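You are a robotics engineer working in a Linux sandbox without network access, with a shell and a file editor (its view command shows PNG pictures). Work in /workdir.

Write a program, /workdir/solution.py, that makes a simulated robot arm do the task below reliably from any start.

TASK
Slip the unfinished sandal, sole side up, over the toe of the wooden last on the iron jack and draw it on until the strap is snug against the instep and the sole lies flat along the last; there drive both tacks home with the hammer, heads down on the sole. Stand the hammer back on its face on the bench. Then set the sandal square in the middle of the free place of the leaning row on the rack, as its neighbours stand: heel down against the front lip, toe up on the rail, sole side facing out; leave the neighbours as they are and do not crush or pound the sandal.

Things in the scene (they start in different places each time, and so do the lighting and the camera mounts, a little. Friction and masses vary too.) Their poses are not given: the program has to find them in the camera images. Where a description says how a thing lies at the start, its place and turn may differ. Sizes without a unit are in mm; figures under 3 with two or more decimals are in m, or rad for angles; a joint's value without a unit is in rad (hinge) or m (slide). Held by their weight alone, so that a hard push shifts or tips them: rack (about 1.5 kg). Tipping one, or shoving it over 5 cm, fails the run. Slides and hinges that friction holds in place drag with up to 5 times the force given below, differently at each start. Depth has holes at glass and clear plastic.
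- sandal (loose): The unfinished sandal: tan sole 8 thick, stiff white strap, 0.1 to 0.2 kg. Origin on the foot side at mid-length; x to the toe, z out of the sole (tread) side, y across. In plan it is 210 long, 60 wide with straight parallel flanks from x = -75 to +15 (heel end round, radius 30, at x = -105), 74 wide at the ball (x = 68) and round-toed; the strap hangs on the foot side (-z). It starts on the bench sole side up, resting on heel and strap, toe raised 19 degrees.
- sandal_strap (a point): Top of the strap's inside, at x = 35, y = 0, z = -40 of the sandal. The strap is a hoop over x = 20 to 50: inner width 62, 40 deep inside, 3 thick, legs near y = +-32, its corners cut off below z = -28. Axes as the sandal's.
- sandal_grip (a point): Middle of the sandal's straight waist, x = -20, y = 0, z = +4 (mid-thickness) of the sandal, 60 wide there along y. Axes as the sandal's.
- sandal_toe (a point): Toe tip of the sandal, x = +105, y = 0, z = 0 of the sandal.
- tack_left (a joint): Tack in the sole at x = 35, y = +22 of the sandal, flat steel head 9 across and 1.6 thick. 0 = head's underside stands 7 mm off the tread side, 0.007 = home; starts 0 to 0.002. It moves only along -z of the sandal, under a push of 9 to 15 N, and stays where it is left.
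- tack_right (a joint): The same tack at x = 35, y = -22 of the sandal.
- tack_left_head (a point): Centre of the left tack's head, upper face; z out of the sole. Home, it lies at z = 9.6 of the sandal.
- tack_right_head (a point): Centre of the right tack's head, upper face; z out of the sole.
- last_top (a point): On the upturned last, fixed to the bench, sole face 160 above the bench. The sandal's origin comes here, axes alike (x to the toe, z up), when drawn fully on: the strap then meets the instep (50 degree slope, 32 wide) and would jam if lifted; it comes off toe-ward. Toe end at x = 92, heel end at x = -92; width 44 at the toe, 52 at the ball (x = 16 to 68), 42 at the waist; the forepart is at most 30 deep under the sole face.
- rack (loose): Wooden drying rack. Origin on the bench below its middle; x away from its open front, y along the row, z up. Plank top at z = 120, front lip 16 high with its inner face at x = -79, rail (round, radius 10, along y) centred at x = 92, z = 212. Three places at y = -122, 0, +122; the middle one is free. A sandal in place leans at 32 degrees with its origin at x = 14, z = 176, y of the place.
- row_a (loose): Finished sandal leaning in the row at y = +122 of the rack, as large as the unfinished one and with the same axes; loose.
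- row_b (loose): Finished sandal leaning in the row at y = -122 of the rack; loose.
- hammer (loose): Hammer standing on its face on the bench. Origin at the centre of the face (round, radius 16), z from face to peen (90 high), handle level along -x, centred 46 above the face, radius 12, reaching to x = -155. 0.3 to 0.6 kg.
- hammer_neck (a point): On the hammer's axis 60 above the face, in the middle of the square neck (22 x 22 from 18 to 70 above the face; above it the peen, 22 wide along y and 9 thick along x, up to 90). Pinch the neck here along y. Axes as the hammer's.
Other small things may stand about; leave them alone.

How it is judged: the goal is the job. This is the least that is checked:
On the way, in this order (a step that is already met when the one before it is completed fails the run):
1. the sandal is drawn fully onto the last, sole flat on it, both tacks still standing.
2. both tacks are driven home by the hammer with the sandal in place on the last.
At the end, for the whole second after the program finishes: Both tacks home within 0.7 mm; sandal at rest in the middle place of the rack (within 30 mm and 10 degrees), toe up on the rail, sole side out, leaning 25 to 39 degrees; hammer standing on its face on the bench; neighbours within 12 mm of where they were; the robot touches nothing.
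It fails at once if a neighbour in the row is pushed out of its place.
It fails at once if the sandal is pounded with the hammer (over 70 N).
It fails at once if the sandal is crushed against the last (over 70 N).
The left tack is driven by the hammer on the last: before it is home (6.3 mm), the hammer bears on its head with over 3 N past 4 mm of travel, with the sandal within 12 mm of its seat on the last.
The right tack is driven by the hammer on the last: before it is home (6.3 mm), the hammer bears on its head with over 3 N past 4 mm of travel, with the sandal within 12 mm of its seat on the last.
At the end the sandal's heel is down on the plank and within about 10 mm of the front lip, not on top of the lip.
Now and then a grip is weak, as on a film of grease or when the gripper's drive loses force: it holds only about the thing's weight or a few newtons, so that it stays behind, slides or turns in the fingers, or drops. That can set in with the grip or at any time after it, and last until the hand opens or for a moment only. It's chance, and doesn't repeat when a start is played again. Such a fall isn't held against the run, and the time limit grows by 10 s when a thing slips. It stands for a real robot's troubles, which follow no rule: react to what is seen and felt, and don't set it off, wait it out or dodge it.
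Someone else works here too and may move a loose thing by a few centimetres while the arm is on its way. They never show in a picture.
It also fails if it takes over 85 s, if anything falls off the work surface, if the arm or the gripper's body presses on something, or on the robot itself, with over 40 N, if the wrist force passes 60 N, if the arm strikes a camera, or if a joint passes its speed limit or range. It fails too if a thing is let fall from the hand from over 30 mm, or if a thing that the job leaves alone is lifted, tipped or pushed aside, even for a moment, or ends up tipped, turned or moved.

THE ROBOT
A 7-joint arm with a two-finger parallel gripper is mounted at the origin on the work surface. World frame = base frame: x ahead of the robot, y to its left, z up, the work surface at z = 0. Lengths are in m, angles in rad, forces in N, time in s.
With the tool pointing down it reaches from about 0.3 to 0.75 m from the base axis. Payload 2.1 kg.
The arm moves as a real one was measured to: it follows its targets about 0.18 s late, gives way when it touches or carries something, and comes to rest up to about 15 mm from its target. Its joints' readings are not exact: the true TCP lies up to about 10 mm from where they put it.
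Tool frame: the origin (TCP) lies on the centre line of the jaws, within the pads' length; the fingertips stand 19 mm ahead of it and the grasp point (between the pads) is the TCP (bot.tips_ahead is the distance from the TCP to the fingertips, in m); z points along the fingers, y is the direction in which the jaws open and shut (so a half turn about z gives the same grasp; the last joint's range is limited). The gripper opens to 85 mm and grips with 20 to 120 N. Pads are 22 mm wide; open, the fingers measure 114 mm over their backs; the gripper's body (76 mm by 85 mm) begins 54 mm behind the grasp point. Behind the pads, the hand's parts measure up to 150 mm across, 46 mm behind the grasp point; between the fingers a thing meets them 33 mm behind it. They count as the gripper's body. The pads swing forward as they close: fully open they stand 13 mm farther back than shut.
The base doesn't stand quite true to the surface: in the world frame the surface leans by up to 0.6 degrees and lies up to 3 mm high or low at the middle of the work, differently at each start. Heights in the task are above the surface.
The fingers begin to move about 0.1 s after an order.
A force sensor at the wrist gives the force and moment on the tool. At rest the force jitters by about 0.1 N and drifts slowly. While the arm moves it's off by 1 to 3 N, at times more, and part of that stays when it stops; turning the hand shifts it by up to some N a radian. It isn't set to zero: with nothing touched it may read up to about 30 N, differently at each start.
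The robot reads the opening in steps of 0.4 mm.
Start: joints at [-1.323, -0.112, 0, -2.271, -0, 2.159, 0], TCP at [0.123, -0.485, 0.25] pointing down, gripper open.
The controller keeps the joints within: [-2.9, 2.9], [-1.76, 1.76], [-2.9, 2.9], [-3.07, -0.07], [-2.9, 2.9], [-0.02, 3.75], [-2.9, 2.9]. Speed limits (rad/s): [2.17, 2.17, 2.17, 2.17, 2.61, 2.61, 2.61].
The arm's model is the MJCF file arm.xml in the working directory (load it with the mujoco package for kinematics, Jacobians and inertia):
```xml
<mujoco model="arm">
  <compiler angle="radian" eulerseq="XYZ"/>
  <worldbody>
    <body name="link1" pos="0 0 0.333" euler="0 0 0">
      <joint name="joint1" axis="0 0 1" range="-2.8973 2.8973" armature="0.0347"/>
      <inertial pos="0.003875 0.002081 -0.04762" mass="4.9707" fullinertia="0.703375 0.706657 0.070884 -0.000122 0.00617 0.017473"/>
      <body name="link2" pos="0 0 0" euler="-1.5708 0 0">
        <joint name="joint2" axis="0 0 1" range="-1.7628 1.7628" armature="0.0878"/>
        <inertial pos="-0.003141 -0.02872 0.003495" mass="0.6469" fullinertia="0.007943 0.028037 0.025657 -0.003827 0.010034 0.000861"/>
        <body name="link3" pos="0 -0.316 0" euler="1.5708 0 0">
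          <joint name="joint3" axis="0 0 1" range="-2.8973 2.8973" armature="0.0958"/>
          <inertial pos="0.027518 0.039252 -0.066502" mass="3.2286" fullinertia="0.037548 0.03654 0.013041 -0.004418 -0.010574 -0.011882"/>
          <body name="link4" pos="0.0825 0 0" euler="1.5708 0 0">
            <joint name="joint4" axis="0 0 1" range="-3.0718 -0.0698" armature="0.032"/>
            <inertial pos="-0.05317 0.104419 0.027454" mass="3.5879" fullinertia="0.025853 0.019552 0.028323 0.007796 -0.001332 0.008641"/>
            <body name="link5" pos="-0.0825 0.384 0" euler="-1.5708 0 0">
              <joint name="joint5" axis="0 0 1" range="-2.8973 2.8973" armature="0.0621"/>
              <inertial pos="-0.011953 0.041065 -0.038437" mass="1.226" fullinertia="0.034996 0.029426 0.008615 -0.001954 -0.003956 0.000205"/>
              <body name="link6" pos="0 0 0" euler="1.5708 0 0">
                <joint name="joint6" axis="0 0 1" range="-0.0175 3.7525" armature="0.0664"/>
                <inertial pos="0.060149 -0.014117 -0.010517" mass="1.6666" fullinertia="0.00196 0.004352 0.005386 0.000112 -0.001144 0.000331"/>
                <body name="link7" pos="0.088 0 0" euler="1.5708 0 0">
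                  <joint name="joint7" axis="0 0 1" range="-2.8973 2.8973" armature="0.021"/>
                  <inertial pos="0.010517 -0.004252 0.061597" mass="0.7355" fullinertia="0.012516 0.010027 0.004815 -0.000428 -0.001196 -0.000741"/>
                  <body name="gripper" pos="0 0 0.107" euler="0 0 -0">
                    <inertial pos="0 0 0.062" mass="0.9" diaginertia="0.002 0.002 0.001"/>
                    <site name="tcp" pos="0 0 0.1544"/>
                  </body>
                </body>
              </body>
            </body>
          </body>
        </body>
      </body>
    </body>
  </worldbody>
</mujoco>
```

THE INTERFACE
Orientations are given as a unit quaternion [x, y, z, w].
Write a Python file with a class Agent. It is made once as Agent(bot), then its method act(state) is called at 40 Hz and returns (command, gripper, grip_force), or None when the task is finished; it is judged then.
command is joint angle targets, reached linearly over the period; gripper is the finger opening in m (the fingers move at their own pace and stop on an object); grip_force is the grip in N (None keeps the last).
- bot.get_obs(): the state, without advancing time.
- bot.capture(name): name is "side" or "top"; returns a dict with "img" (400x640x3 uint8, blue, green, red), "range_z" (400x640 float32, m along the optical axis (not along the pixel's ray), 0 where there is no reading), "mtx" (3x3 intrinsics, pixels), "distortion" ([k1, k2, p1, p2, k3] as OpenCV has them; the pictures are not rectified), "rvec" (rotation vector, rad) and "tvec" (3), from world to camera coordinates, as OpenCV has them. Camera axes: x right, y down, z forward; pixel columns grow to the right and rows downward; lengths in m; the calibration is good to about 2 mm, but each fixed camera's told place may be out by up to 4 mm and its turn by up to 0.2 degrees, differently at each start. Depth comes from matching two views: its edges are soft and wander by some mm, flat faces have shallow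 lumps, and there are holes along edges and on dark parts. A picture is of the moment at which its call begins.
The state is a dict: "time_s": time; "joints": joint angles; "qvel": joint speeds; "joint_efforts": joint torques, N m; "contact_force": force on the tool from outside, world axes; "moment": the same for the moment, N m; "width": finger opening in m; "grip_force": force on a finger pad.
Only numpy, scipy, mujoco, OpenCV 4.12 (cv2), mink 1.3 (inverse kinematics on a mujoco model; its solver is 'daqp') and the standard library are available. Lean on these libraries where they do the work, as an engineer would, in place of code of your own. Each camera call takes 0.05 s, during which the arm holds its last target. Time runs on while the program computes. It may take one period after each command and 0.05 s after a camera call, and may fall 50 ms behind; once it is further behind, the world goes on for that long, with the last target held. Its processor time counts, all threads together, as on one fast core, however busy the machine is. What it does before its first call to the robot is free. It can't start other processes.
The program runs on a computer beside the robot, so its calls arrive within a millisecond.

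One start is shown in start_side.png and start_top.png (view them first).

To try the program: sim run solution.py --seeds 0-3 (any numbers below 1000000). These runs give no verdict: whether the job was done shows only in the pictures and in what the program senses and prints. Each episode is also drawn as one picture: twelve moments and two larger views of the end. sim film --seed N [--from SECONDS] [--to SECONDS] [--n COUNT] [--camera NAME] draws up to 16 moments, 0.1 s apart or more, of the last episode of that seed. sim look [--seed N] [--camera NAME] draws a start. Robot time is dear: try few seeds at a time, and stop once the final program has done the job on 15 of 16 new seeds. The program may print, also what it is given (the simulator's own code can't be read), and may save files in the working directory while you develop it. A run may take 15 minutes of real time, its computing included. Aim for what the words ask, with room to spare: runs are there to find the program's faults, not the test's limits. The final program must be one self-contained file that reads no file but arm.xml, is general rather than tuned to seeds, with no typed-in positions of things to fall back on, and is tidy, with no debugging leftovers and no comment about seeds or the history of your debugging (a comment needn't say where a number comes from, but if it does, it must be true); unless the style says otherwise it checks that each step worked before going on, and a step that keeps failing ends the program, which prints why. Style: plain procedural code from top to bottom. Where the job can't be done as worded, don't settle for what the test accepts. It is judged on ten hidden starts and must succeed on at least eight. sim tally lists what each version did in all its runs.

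View /workdir/start_side.png

View /workdir/start_top.png

```bash
cd /workdir; ls -la; sim --help; sim run --help; sim film --help; sim look --help; nproc; python -V; pip list 2>/dev/null
```

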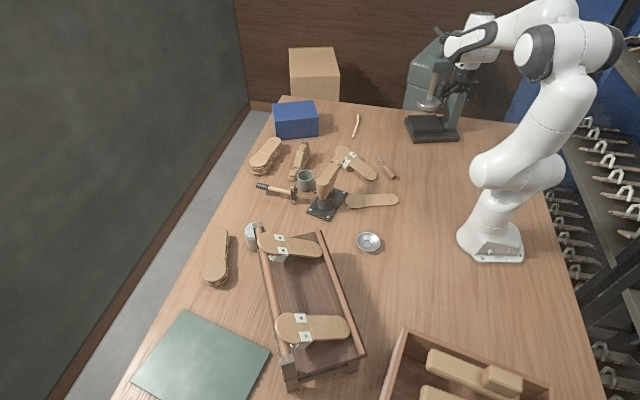

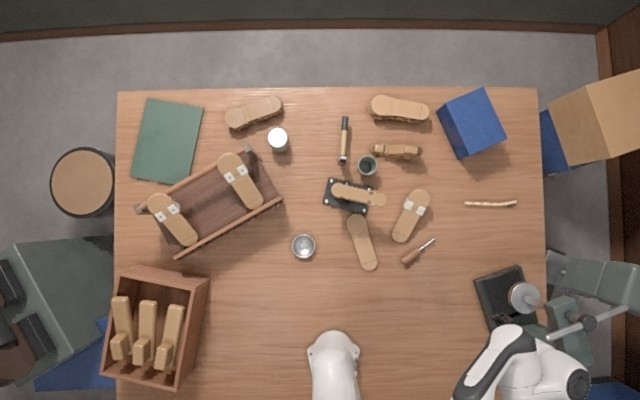

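```text
total 692
drwxr-xr-x  3 agent agent   4096 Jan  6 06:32 .
drwxr-xr-x 23 root  root    4096 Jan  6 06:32 ..
-rw-r--r--  1 agent agent   2535 Jan  1  1970 arm.xml
drwxr-xr-x  2 agent agent   4096 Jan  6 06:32 pics
-rw-r--r--  1 agent agent 356077 Jan  1  1970 start_side.png
-rw-r--r--  1 agent agent 332125 Jan  1  1970 start_top.png
usage: sim [-h] {run,look,film,tally} ...

positional arguments:
  {run,look,film,tally}

options:
  -h, --help            show this help message and exit
usage: sim run [-h] [--seeds SEEDS] [--film] program

positional arguments:
  program

options:
  -h, --help     show this help message and exit
  --seeds SEEDS
  --film
usage: sim film [-h] [--seed SEED] [--from START] [--to STOP] [--n N]
                [--camera CAMERA]

options:
  -h, --help       show this help message and exit
  --seed SEED
  --from START
  --to STOP
  --n N
  --camera CAMERA
usage: sim look [-h] [--seed SEED] [--camera CAMERA]

options:
  -h, --help       show this help message and exit
  --seed SEED
  --camera CAMERA
4
Python 3.13.15
```

```bash
cd /workdir; mkdir -p data; cat > grab.py <<'E'
import numpy as np, pickle, time, os
class Agent:
    def __init__(s,bot):
        s.bot=bot; s.n=0; s.caps=[]; s.st=[]
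        print([a for a in dir(bot) if not a.startswith('_')], bot.tips_ahead)
    def act(s,st):
        if s.n==0: s.q=np.array(st['joints']); print(st)
        s.n+=1; s.st.append(st)
        if s.n<=4:
            s.caps.append({c:s.bot.capture(c) for c in('top','side')})
            return s.q,0.085,40
        k=len(os.listdir('data'))
        pickle.dump(s.caps,open(f'data/start{k}.pkl','wb'))
        return None
E
time sim run grab.py --seeds 0-7; ls data pics
```

```text
seed 0: ran (1.8 s)
  peaks (forces smoothed over 0.04 s; joint_speed as a share of its limit): {'wrist_N': 0.1, 'joint_speed': 0.0}
  printed:
    ['IKError', 'capture', 'get_obs', 'tips_ahead'] 0.019
    {'time_s': 0.0, 'joints': array([-1.32300627e+00, -1.12080978e-01,  1.26017324e-05, -2.27261702e+00,
           -1.74157228e-07,  2.15910575e+00,  1.24187942e-05]), 'qvel': array([-3.36401133e-03, -1.59190383e-03, -2.64538235e-03, -1.01691670e-05,
            1.65999110e-03,  4.55153412e-03,  5.33470622e-04]), 'joint_efforts': array([-3.93615507e-02, -2.59246650e+01, -1.56474470e-01,  2.26614927e+01,
            5.79807708e-01,  2.50360285e+00,  1.41469137e-02]), 'contact_force': array([  3.37851666,   6.44968018, -10.80041806]), 'moment': array([ 0.21123073, -0.01231117,  0.05548611]), 'grip_force': 0.0, 'width': 0.08532000000000001}
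seed 1: ran (1.95 s, 0.15 s of it while the program computed)
  peaks (forces smoothed over 0.04 s; joint_speed as a share of its limit): {'wrist_N': 0.1, 'joint_speed': 0.0}
  printed:
    ['IKError', 'capture', 'get_obs', 'tips_ahead'] 0.019
    {'time_s': 0.0, 'joints': array([-1.32299856e+00, -1.12073191e-01,  1.43607304e-06, -2.27262532e+00,
            2.29700447e-06,  2.15912583e+00, -3.30590879e-06]), 'qvel': array([-0.00299106, -0.00110058,  0.00355392,  0.00233316,  0.00226347,
            0.00311211,  0.0012773 ]), 'joint_efforts': array([ 2.11058370e-01, -2.60160035e+01,  1.19605715e-01,  2.26352230e+01,
            5.86959698e-01,  2.49766553e+00,  1.32008005e-02]), 'contact_force': array([ 0.94835536, -6.17991769, -2.785877  ]), 'moment': array([ 0.01804431, -0.02103045,  0.024505  ]), 'grip_force': 0.0, 'width': 0.08532000000000001}
seed 2: ran (1.8 s)
  peaks (forces smoothed over 0.04 s; joint_speed as a share of its limit): {'wrist_N': 0.06, 'joint_speed': 0.0}
  printed:
    ['IKError', 'capture', 'get_obs', 'tips_ahead'] 0.019
    {'time_s': 0.0, 'joints': array([-1.32298801e+00, -1.12073876e-01,  6.58755248e-06, -2.27261800e+00,
           -6.65201223e-06,  2.15913356e+00,  2.05641824e-06]), 'qvel': array([ 0.00210149,  0.00141356,  0.00220928, -0.00267064,  0.00186658,
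            0.00058895,  0.00022096]), 'joint_efforts': array([-9.83388628e-02, -2.59023289e+01, -2.28020210e-01,  2.26686932e+01,
            5.81508366e-01,  2.50595549e+00,  6.67218749e-03]), 'contact_force': array([-0.2529948 , -2.32924074, -9.27694316]), 'moment': array([ 0.04216491, -0.13508865,  0.03050642]), 'grip_force': 0.0, 'width': 0.08532000000000001}
seed 3: ran (1.85 s, 0.05 s of it while the program computed)
  peaks (forces smoothed over 0.04 s; joint_speed as a share of its limit): {'wrist_N': 0.07, 'joint_speed': 0.0}
  printed:
    ['IKError', 'capture', 'get_obs', 'tips_ahead'] 0.019
    {'time_s': 0.0, 'joints': array([-1.32299537e+00, -1.12076187e-01, -1.28110751e-06, -2.27262059e+00,
            1.29466164e-05,  2.15912093e+00,  4.52224281e-06]), 'qvel': array([ 3.96619903e-04,  1.82465678e-03, -4.20968663e-04, -2.19800822e-03,
           -6.35549639e-05, -1.51406400e-03, -7.92842137e-05]), 'joint_efforts': array([-2.65147461e-01, -2.60476127e+01, -4.16633426e-01,  2.26090834e+01,
            5.77196091e-01,  2.49760302e+00,  1.60533856e-02]), 'contact_force': array([3.05378559, 0.01443094, 0.33735536]), 'moment': array([-0.00647213, -0.04522037,  0.01587388]), 'grip_force': 0.0, 'width': 0.08532000000000001}
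seed 4: ran (1.8 s)
  peaks (forces smoothed over 0.04 s; joint_speed as a share of its limit): {'wrist_N': 0.07, 'joint_speed': 0.0}
  printed:
    ['IKError', 'capture', 'get_obs', 'tips_ahead'] 0.019
    {'time_s': 0.0, 'joints': array([-1.32299640e+00, -1.12073339e-01,  4.40004268e-06, -2.27261301e+00,
            3.77891844e-06,  2.15912036e+00, -1.27700511e-05]), 'qvel': array([-0.00107155, -0.00136817, -0.00152157,  0.00109299,  0.00154357,
            0.00047072,  0.00037346]), 'joint_efforts': array([ 1.61255568e-01, -2.60730059e+01,  5.34648641e-02,  2.26127000e+01,
            5.77973519e-01,  2.50109190e+00,  4.03699742e-03]), 'contact_force': array([-7.63047558, -0.66249512, -2.29413792]), 'moment': array([-0.02310917,  0.19983318,  0.08492761]), 'grip_force': 0.0, 'width': 0.08532000000000001}
seed 5: ran (1.8 s)
  peaks (forces smoothed over 0.04 s; joint_speed as a share of its limit): {'wrist_N': 0.1, 'joint_speed': 0.0}
  printed:
    ['IKError', 'capture', 'get_obs', 'tips_ahead'] 0.019
    {'time_s': 0.0, 'joints': array([-1.32299482e+00, -1.12082081e-01,  2.28679984e-06, -2.27263054e+00,
            5.41468099e-06,  2.15911221e+00, -1.51919351e-05]), 'qvel': array([-0.00161629, -0.00214039,  0.00087774,  0.00040798,  0.00141454,
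           -0.00372542, -0.00204639]), 'joint_efforts': array([-5.66679247e-02, -2.58571632e+01, -1.80210801e-01,  2.26770539e+01,
            5.78016342e-01,  2.50854756e+00,  1.71807545e-02]), 'contact_force': array([ 1.45766484, -7.57947949, -1.48861284]), 'moment': array([-0.50838025, -0.04472842, -0.24501423]), 'grip_force': 0.0, 'width': 0.08532000000000001}
seed 6: ran (1.8 s)
  peaks (forces smoothed over 0.04 s; joint_speed as a share of its limit): {'wrist_N': 0.06, 'joint_speed': 0.0}
  printed:
    ['IKError', 'capture', 'get_obs', 'tips_ahead'] 0.019
    {'time_s': 0.0, 'joints': array([-1.32300719e+00, -1.12082628e-01,  2.05175840e-06, -2.27262214e+00,
           -9.19530670e-06,  2.15913130e+00, -1.45981580e-06]), 'qvel': array([ 1.29699382e-04, -2.37737607e-03, -9.98898227e-04,  9.21796010e-05,
            4.56039293e-04, -7.56816488e-04,  5.41586848e-04]), 'joint_efforts': array([ 1.72081893e-01, -2.59680800e+01,  6.60361401e-02,  2.26451536e+01,
            5.75110064e-01,  2.50321228e+00,  8.44600182e-03]), 'contact_force': array([-3.34862662,  8.59682347,  0.95335913]), 'moment': array([ 0.27307742,  0.13141324, -0.22422797]), 'grip_force': 0.0, 'width': 0.08532000000000001}
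seed 7: ran (1.8 s)
  peaks (forces smoothed over 0.04 s; joint_speed as a share of its limit): {'wrist_N': 0.08, 'joint_speed': 0.0}
  printed:
    ['IKError', 'capture', 'get_obs', 'tips_ahead'] 0.019
    {'time_s': 0.0, 'joints': array([-1.32300427e+00, -1.12073412e-01,  3.36067544e-07, -2.27263416e+00,
            3.96050565e-06,  2.15911496e+00, -1.85684579e-06]), 'qvel': array([ 2.22680476e-04,  5.19791489e-05,  2.92144153e-03, -2.21768506e-03,
            9.95818876e-04,  1.11822317e-03, -1.16650690e-03]), 'joint_efforts': array([-1.65767360e-01, -2.58961499e+01, -3.22244614e-01,  2.26798352e+01,
            5.76936784e-01,  2.49882154e+00,  1.51105153e-02]), 'contact_force': array([ 1.80949036, -6.03506838,  0.66305834]), 'moment': array([-0.15257114, -0.04339781, -0.03769288]), 'grip_force': 0.0, 'width': 0.08532000000000001}
seed 0 drawn, picture: /workdir/pics/film_8_0.png
seed 1 drawn, picture: /workdir/pics/film_8_1.png
seed 2 drawn, picture: /workdir/pics/film_8_2.png
seed 3 drawn, picture: /workdir/pics/film_8_3.png
seed 4 drawn, picture: /workdir/pics/film_8_4.png
seed 5 drawn, picture: /workdir/pics/film_8_5.png
seed 6 drawn, picture: /workdir/pics/film_8_6.png
seed 7 drawn, picture: /workdir/pics/film_8_7.png
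8 run
data:
start0.pkl
start1.pkl
start2.pkl
start3.pkl
start4.pkl
start5.pkl
start6.pkl
start7.pkl

pics:
film_8_0.png
film_8_1.png
film_8_2.png
film_8_3.png
film_8_4.png
film_8_5.png
film_8_6.png
film_8_7.png

real	0m58.408s
user	0m0.032s
sys	0m0.009s
```

```bash
cd /workdir; cat > v.py <<'E'
import pickle,numpy as np,cv2
np.set_printoptions(precision=4,suppress=True)
T=[];S=[]
for k in range(8):
    c=pickle.load(open(f'data/start{k}.pkl','rb'))
    for n in('top','side'):
        d=c[0][n];R=cv2.Rodrigues(np.array(d['rvec']))[0]
        if k<3: print(n,d['mtx'].ravel(),d['distortion'],-R.T@d['tvec'],R[2])
    T.append(c[0]['top']['img'][60:330,100:560]);S.append(c[0]['side']['img'][100:400,140:600])
cv2.imwrite('pics/t.png',np.vstack([np.hstack(T[i:i+3]) for i in(0,3)]+[np.hstack(T[6:8]+T[:1])]))
cv2.imwrite('pics/s.png',np.vstack([np.hstack(S[i:i+3]) for i in(0,3)]+[np.hstack(S[6:8]+S[:1])]))
E
python v.py
```

View /workdir/pics/t.png

View /workdir/pics/s.png

View /workdir/pics/film_8_0.png

```text
top [353.317    0.     321.473    0.     353.317  195.9455   0.       0.
   1.    ] [-0.0656  0.      0.      0.      0.    ] [0.465  0.0352 1.2839] [ 0.0797 -0.0023 -0.9968]
side [341.9783   0.     319.3825   0.     341.9783 198.5223   0.       0.
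   1.    ] [-0.0165  0.      0.      0.      0.    ] [0.4209 0.8123 0.9657] [ 0.1207 -0.6733 -0.7294]
top [353.317    0.     321.473    0.     353.317  195.9455   0.       0.
   1.    ] [-0.0656  0.      0.      0.      0.    ] [0.4654 0.0321 1.2838] [ 0.0641  0.0141 -0.9978]
side [341.9783   0.     319.3825   0.     341.9783 198.5223   0.       0.
   1.    ] [-0.0165  0.      0.      0.      0.    ] [0.3839 0.8161 0.9479] [ 0.141  -0.6948 -0.7052]
top [353.317    0.     321.473    0.     353.317  195.9455   0.       0.
   1.    ] [-0.0656  0.      0.      0.      0.    ] [0.4705 0.0179 1.2625] [ 0.0792  0.0028 -0.9969]
side [341.9783   0.     319.3825   0.     341.9783 198.5223   0.       0.
   1.    ] [-0.0165  0.      0.      0.      0.    ] [0.4139 0.7916 0.9568] [ 0.1301 -0.6734 -0.7277]
```

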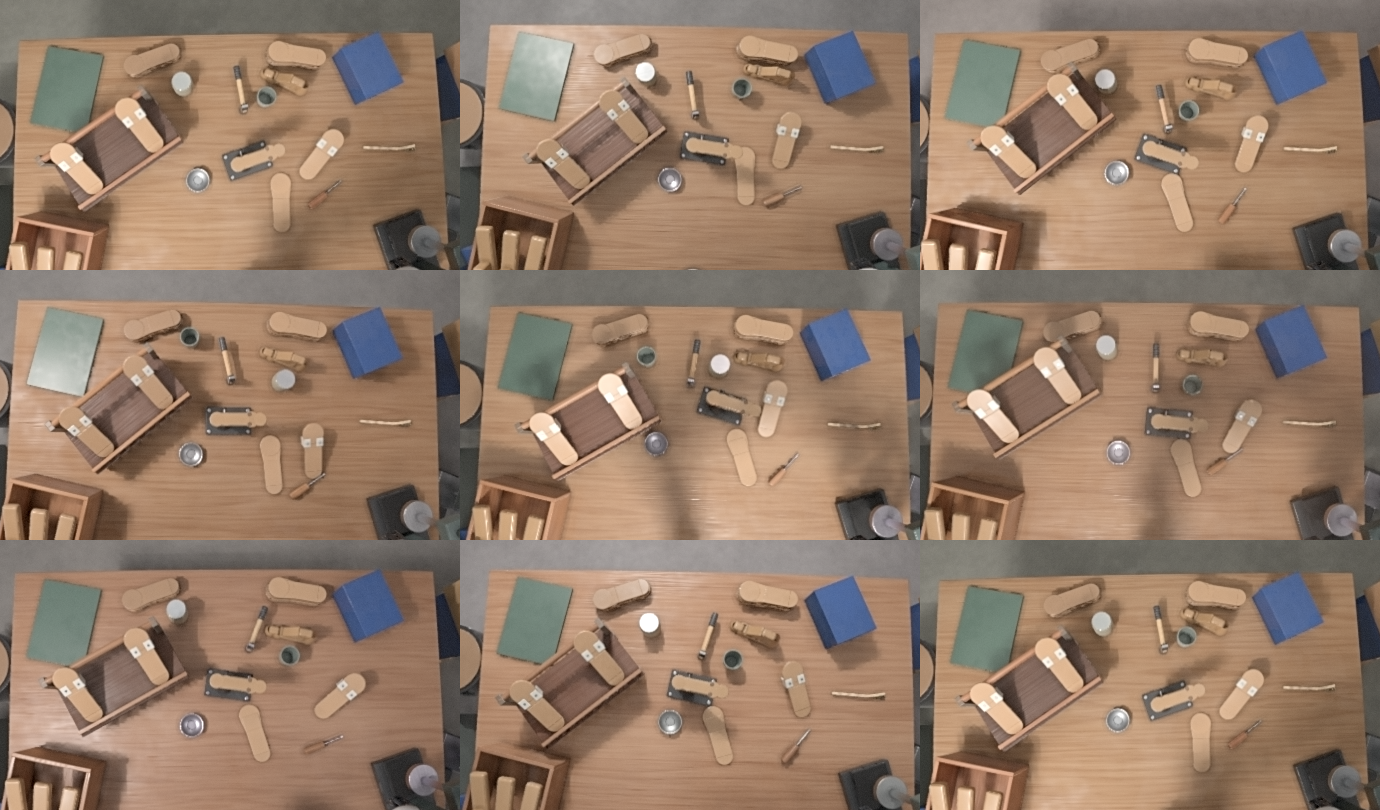

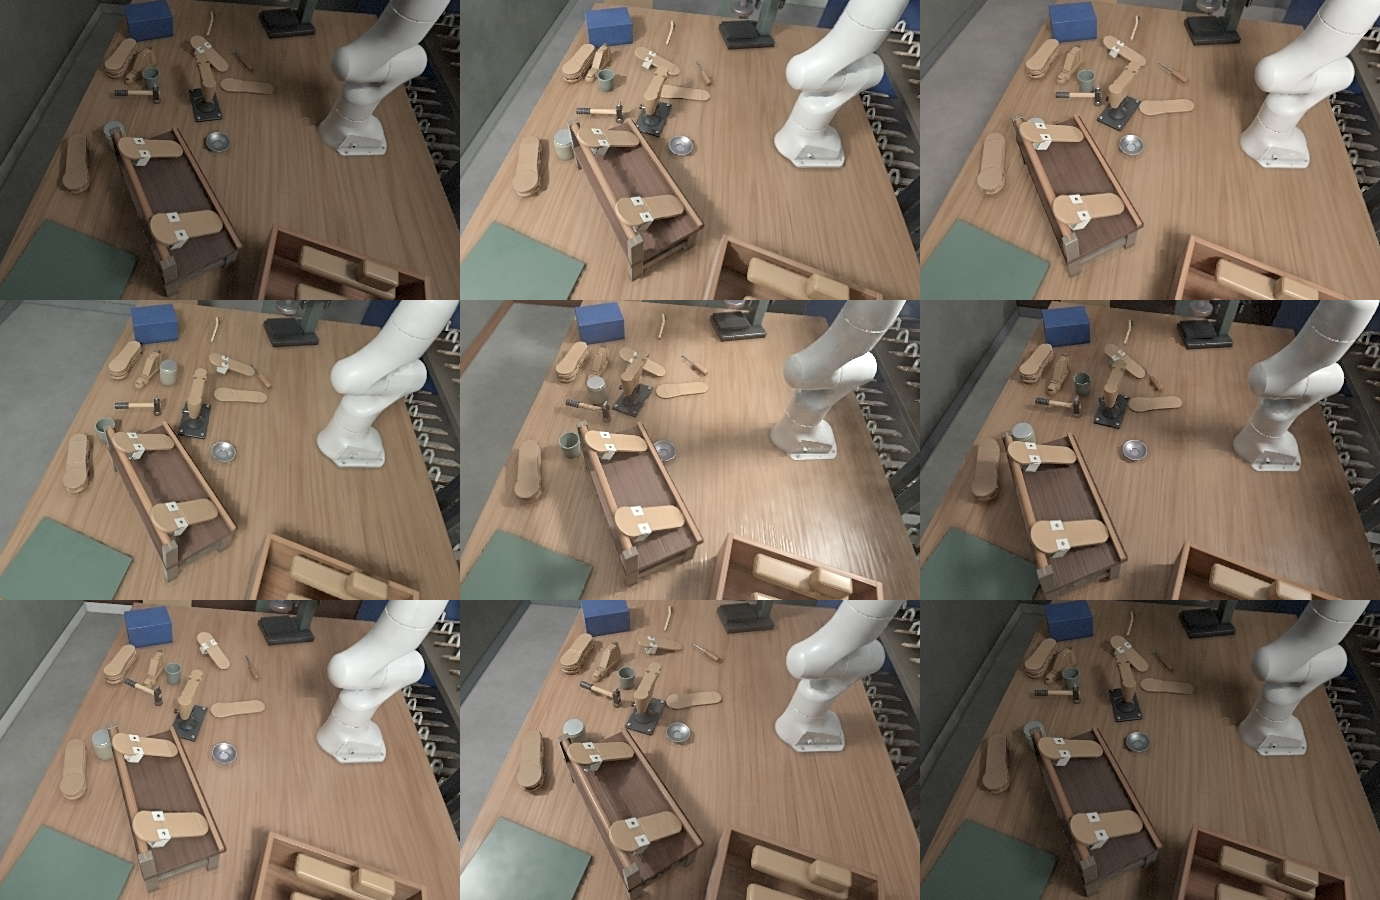

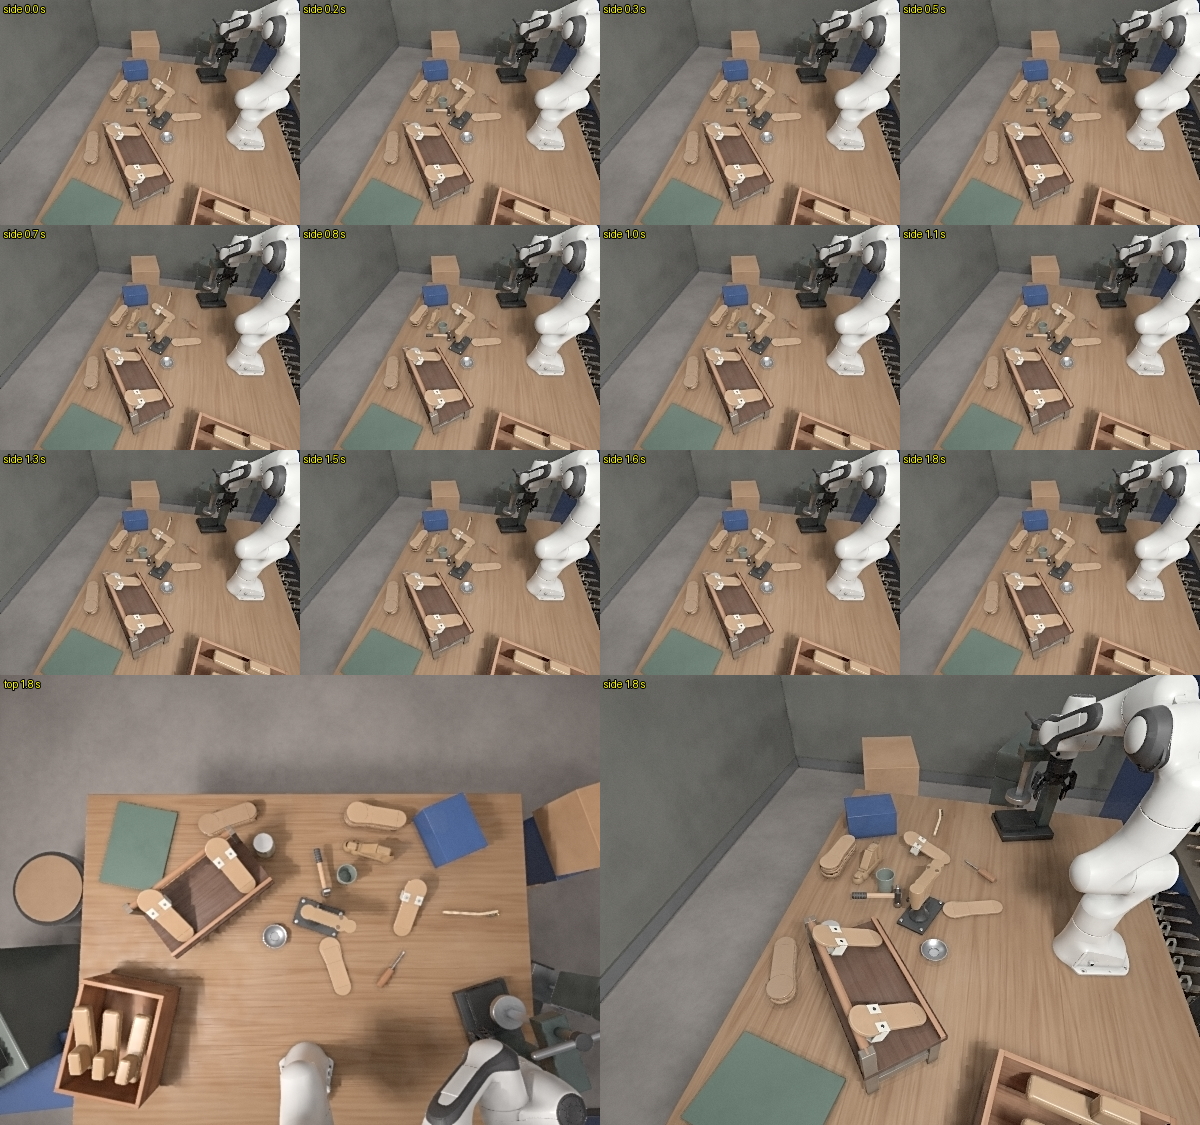

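```bash
cd /workdir; cat > lib.py <<'E'
import pickle,numpy as np,cv2
np.set_printoptions(precision=4,suppress=True,linewidth=160)
def cloud(d,z=None):
    R=cv2.Rodrigues(np.array(d['rvec']))[0];t=np.array(d['tvec']).ravel()
    u,v=np.meshgrid(np.arange(640.),np.arange(400.))
    n=cv2.undistortPoints(np.stack([u,v],-1).reshape(-1,1,2),np.array(d['mtx']),np.array(d['distortion'])).reshape(400,640,2)
    z=d['range_z'] if z is None else z
    P=np.concatenate([n*z[...,None],z[...,None]],-1)
    return (P-t)@R, z>0
def proj(d,P):
    return cv2.projectPoints(np.array(P,float).reshape(-1,1,3),np.array(d['rvec']),np.array(d['tvec']),np.array(d['mtx']),np.array(d['distortion']))[0].reshape(-1,2)
def hm(P,ok,lo=-.01,hi=.25):
    im=cv2.applyColorMap((np.clip((P[...,2]-lo)/(hi-lo),0,1)*255).astype(np.uint8),cv2.COLORMAP_TURBO);im[~ok]=0;return im
def up(im,s): return cv2.resize(im,None,fx=s,fy=s,interpolation=cv2.INTER_NEAREST)
E
cat > v.py <<'E'
from lib import *
c=pickle.load(open('data/start0.pkl','rb'))
d=c[0]['top'];P,ok=cloud(d)
sl=np.s_[100:280,130:470]
cv2.imwrite('pics/t.png',np.vstack([up(d['img'][sl],4),up(hm(P,ok)[sl],4)]))
d=c[0]['side'];P,ok=cloud(d)
sl=np.s_[120:390,220:420]
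cv2.imwrite('pics/s.png',np.hstack([up(cv2.convertScaleAbs(d['img'][sl],alpha=1.7),4),up(hm(P,ok)[sl],4)]))
for n,sl in(('top',np.s_[280:310,230:290]),('side',np.s_[260:310,380:440])):
    Z=np.array([cloud(x[n])[0][sl][...,2] for x in c]);print(n,Z.mean(),Z[0].std(),Z.std(0).mean(),Z.mean(0).std(), np.abs(c[0][n]['img'].astype(int)-c[1][n]['img']).mean())
E
python v.py
```

View /workdir/pics/t.png

View /workdir/pics/s.png

```text
top 0.005789498762389268 0.07395873351810844 0.009052758675314874 0.035276998355046156 1.666734375
side 0.005608933022514394 0.05275767509897306 0.007977690906754452 0.029340181932573636 2.6853098958333335
```

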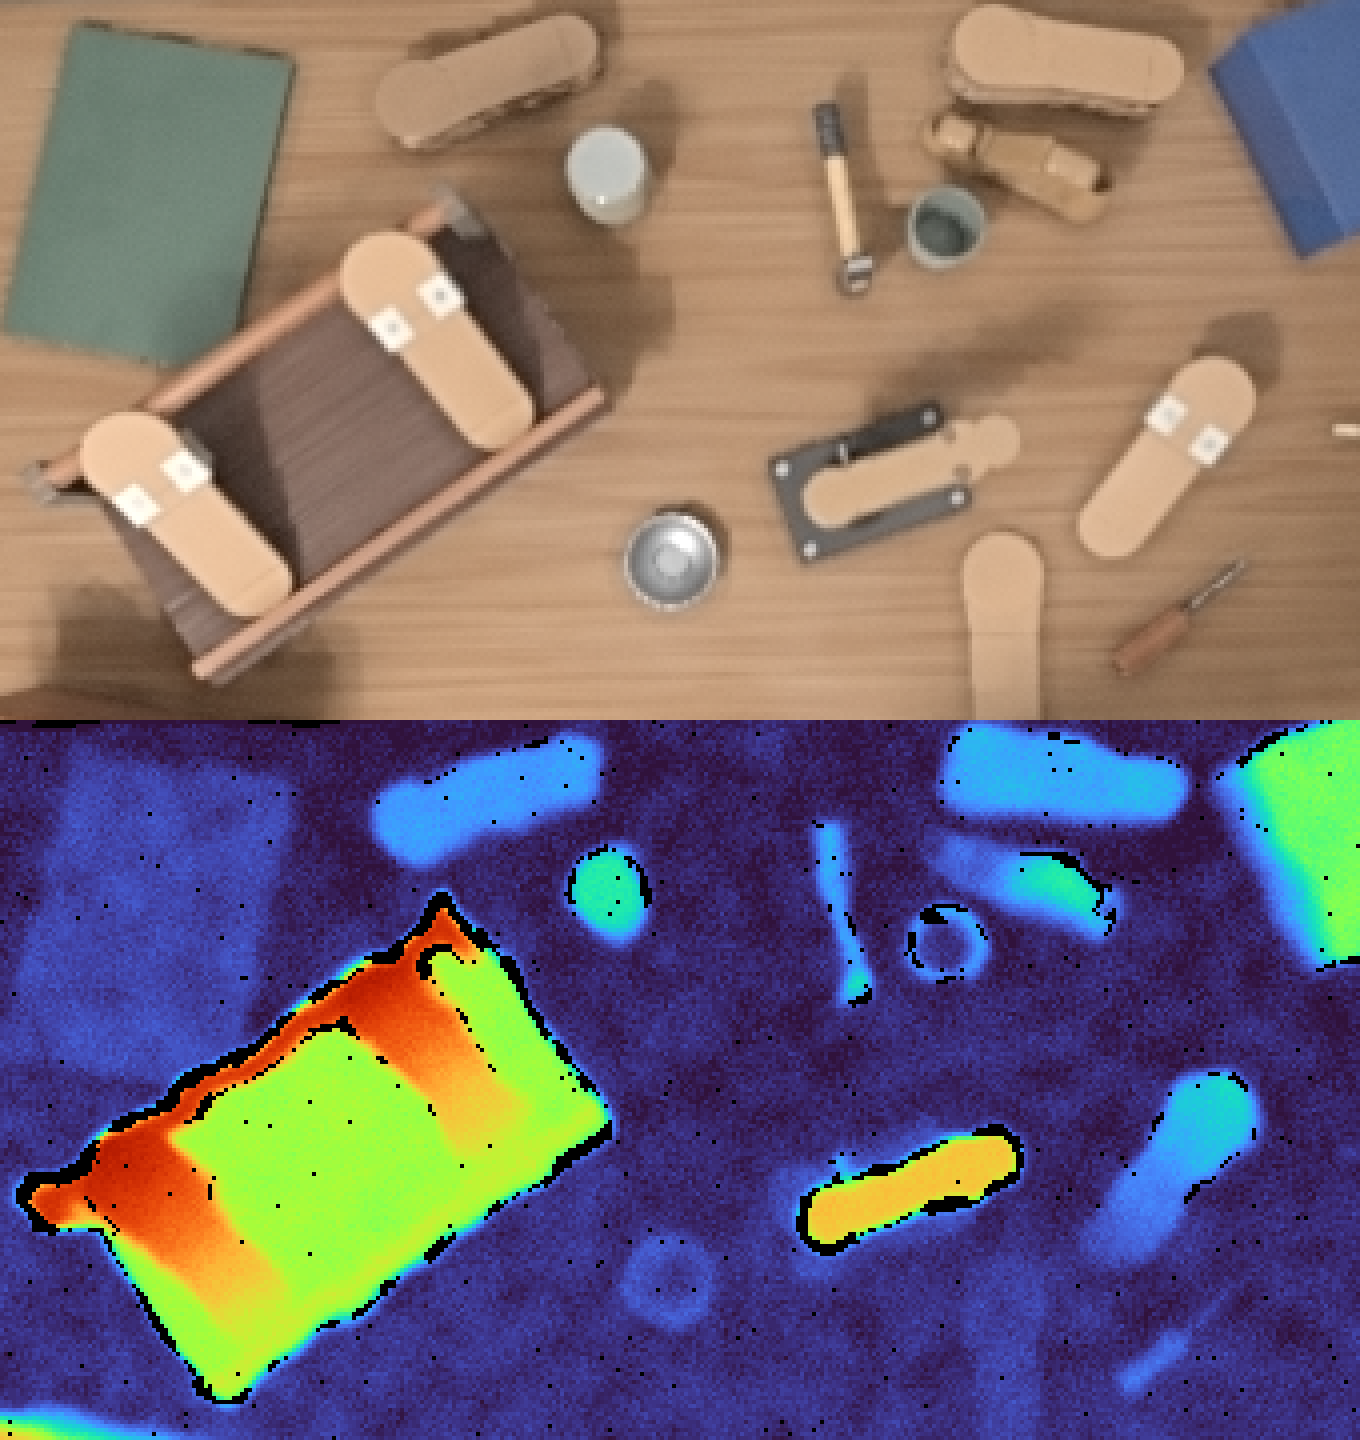

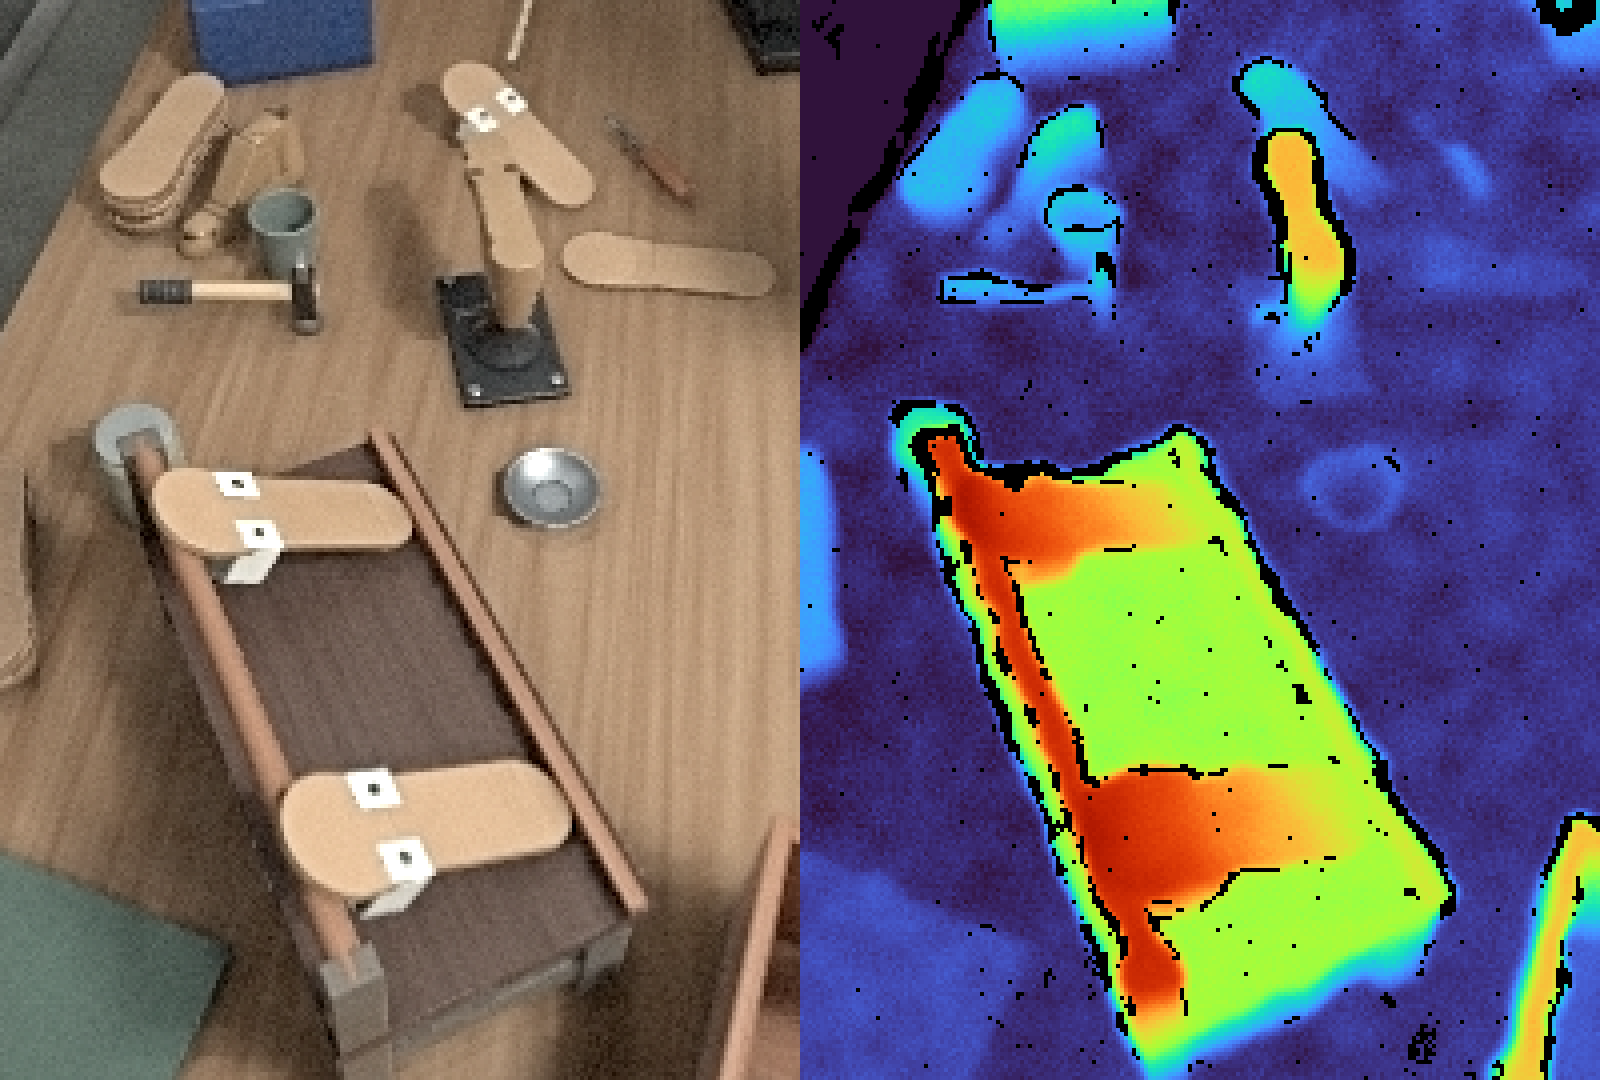

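```bash
cd /workdir; sim look --seed 0 --camera foo; cat > v.py <<'E'
from lib import *
rows=[]
for k in range(8):
    c=pickle.load(open(f'data/start{k}.pkl','rb'))
    d=c[0]['top'];P,ok=cloud(d)
    m=ok&(abs(P[...,2]-.16)<.012)&(abs(P[...,1]+.05)<.17)&(abs(P[...,0]-.5)<.15)
    ctr=np.median(P[m],0);print(k,ctr)
    r=[]
    for n in('top','side'):
        im=np.mean([x[n]['img'] for x in c],0);u,v=proj(c[0][n],[ctr-[0,0,.03]])[0].astype(int)
        cr=im[v-42:v+42,u-42:u+42];cr=np.clip(cr*235/np.percentile(cr,99),0,255).astype(np.uint8)
        r.append(cv2.resize(cr,None,fx=5,fy=5,interpolation=cv2.INTER_CUBIC))
    rows.append(np.hstack(r))
    if k==0:
      for n,sl in(('top',np.s_[280:310,230:290]),('side',np.s_[260:310,380:440])):
        Z=np.array([np.where(cloud(x[n])[1],cloud(x[n])[0][...,2],np.nan)[sl] for x in c]);print(n,np.nanmean(Z),np.nanstd(Z[0]),np.nanmean(np.nanstd(Z,0)),np.nanstd(np.nanmean(Z,0)))
cv2.imwrite('pics/t.png',np.vstack([np.hstack(rows[i:i+2]) for i in(0,2,4,6)]))
E
python v.py
```

View /workdir/pics/t.png

```text
0 [ 0.4877 -0.0835  0.1574]
top 0.0018722633392305578 0.0032274413711501928 0.0022922941401891054 0.0018549189062893982
side 0.0019951135642562196 0.0027418193818136076 0.0017425367641779779 0.0020390471187449006
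1 [ 0.5037 -0.0626  0.1615]
2 [ 0.5006 -0.0641  0.1645]
3 [ 0.5171 -0.031   0.1618]
4 [ 0.5757 -0.1254  0.1541]
5 [ 0.5113 -0.1062  0.1567]
6 [ 0.5237 -0.0303  0.1622]
7 [ 0.5226 -0.0086  0.1558]
refused: cameras: side, top
```

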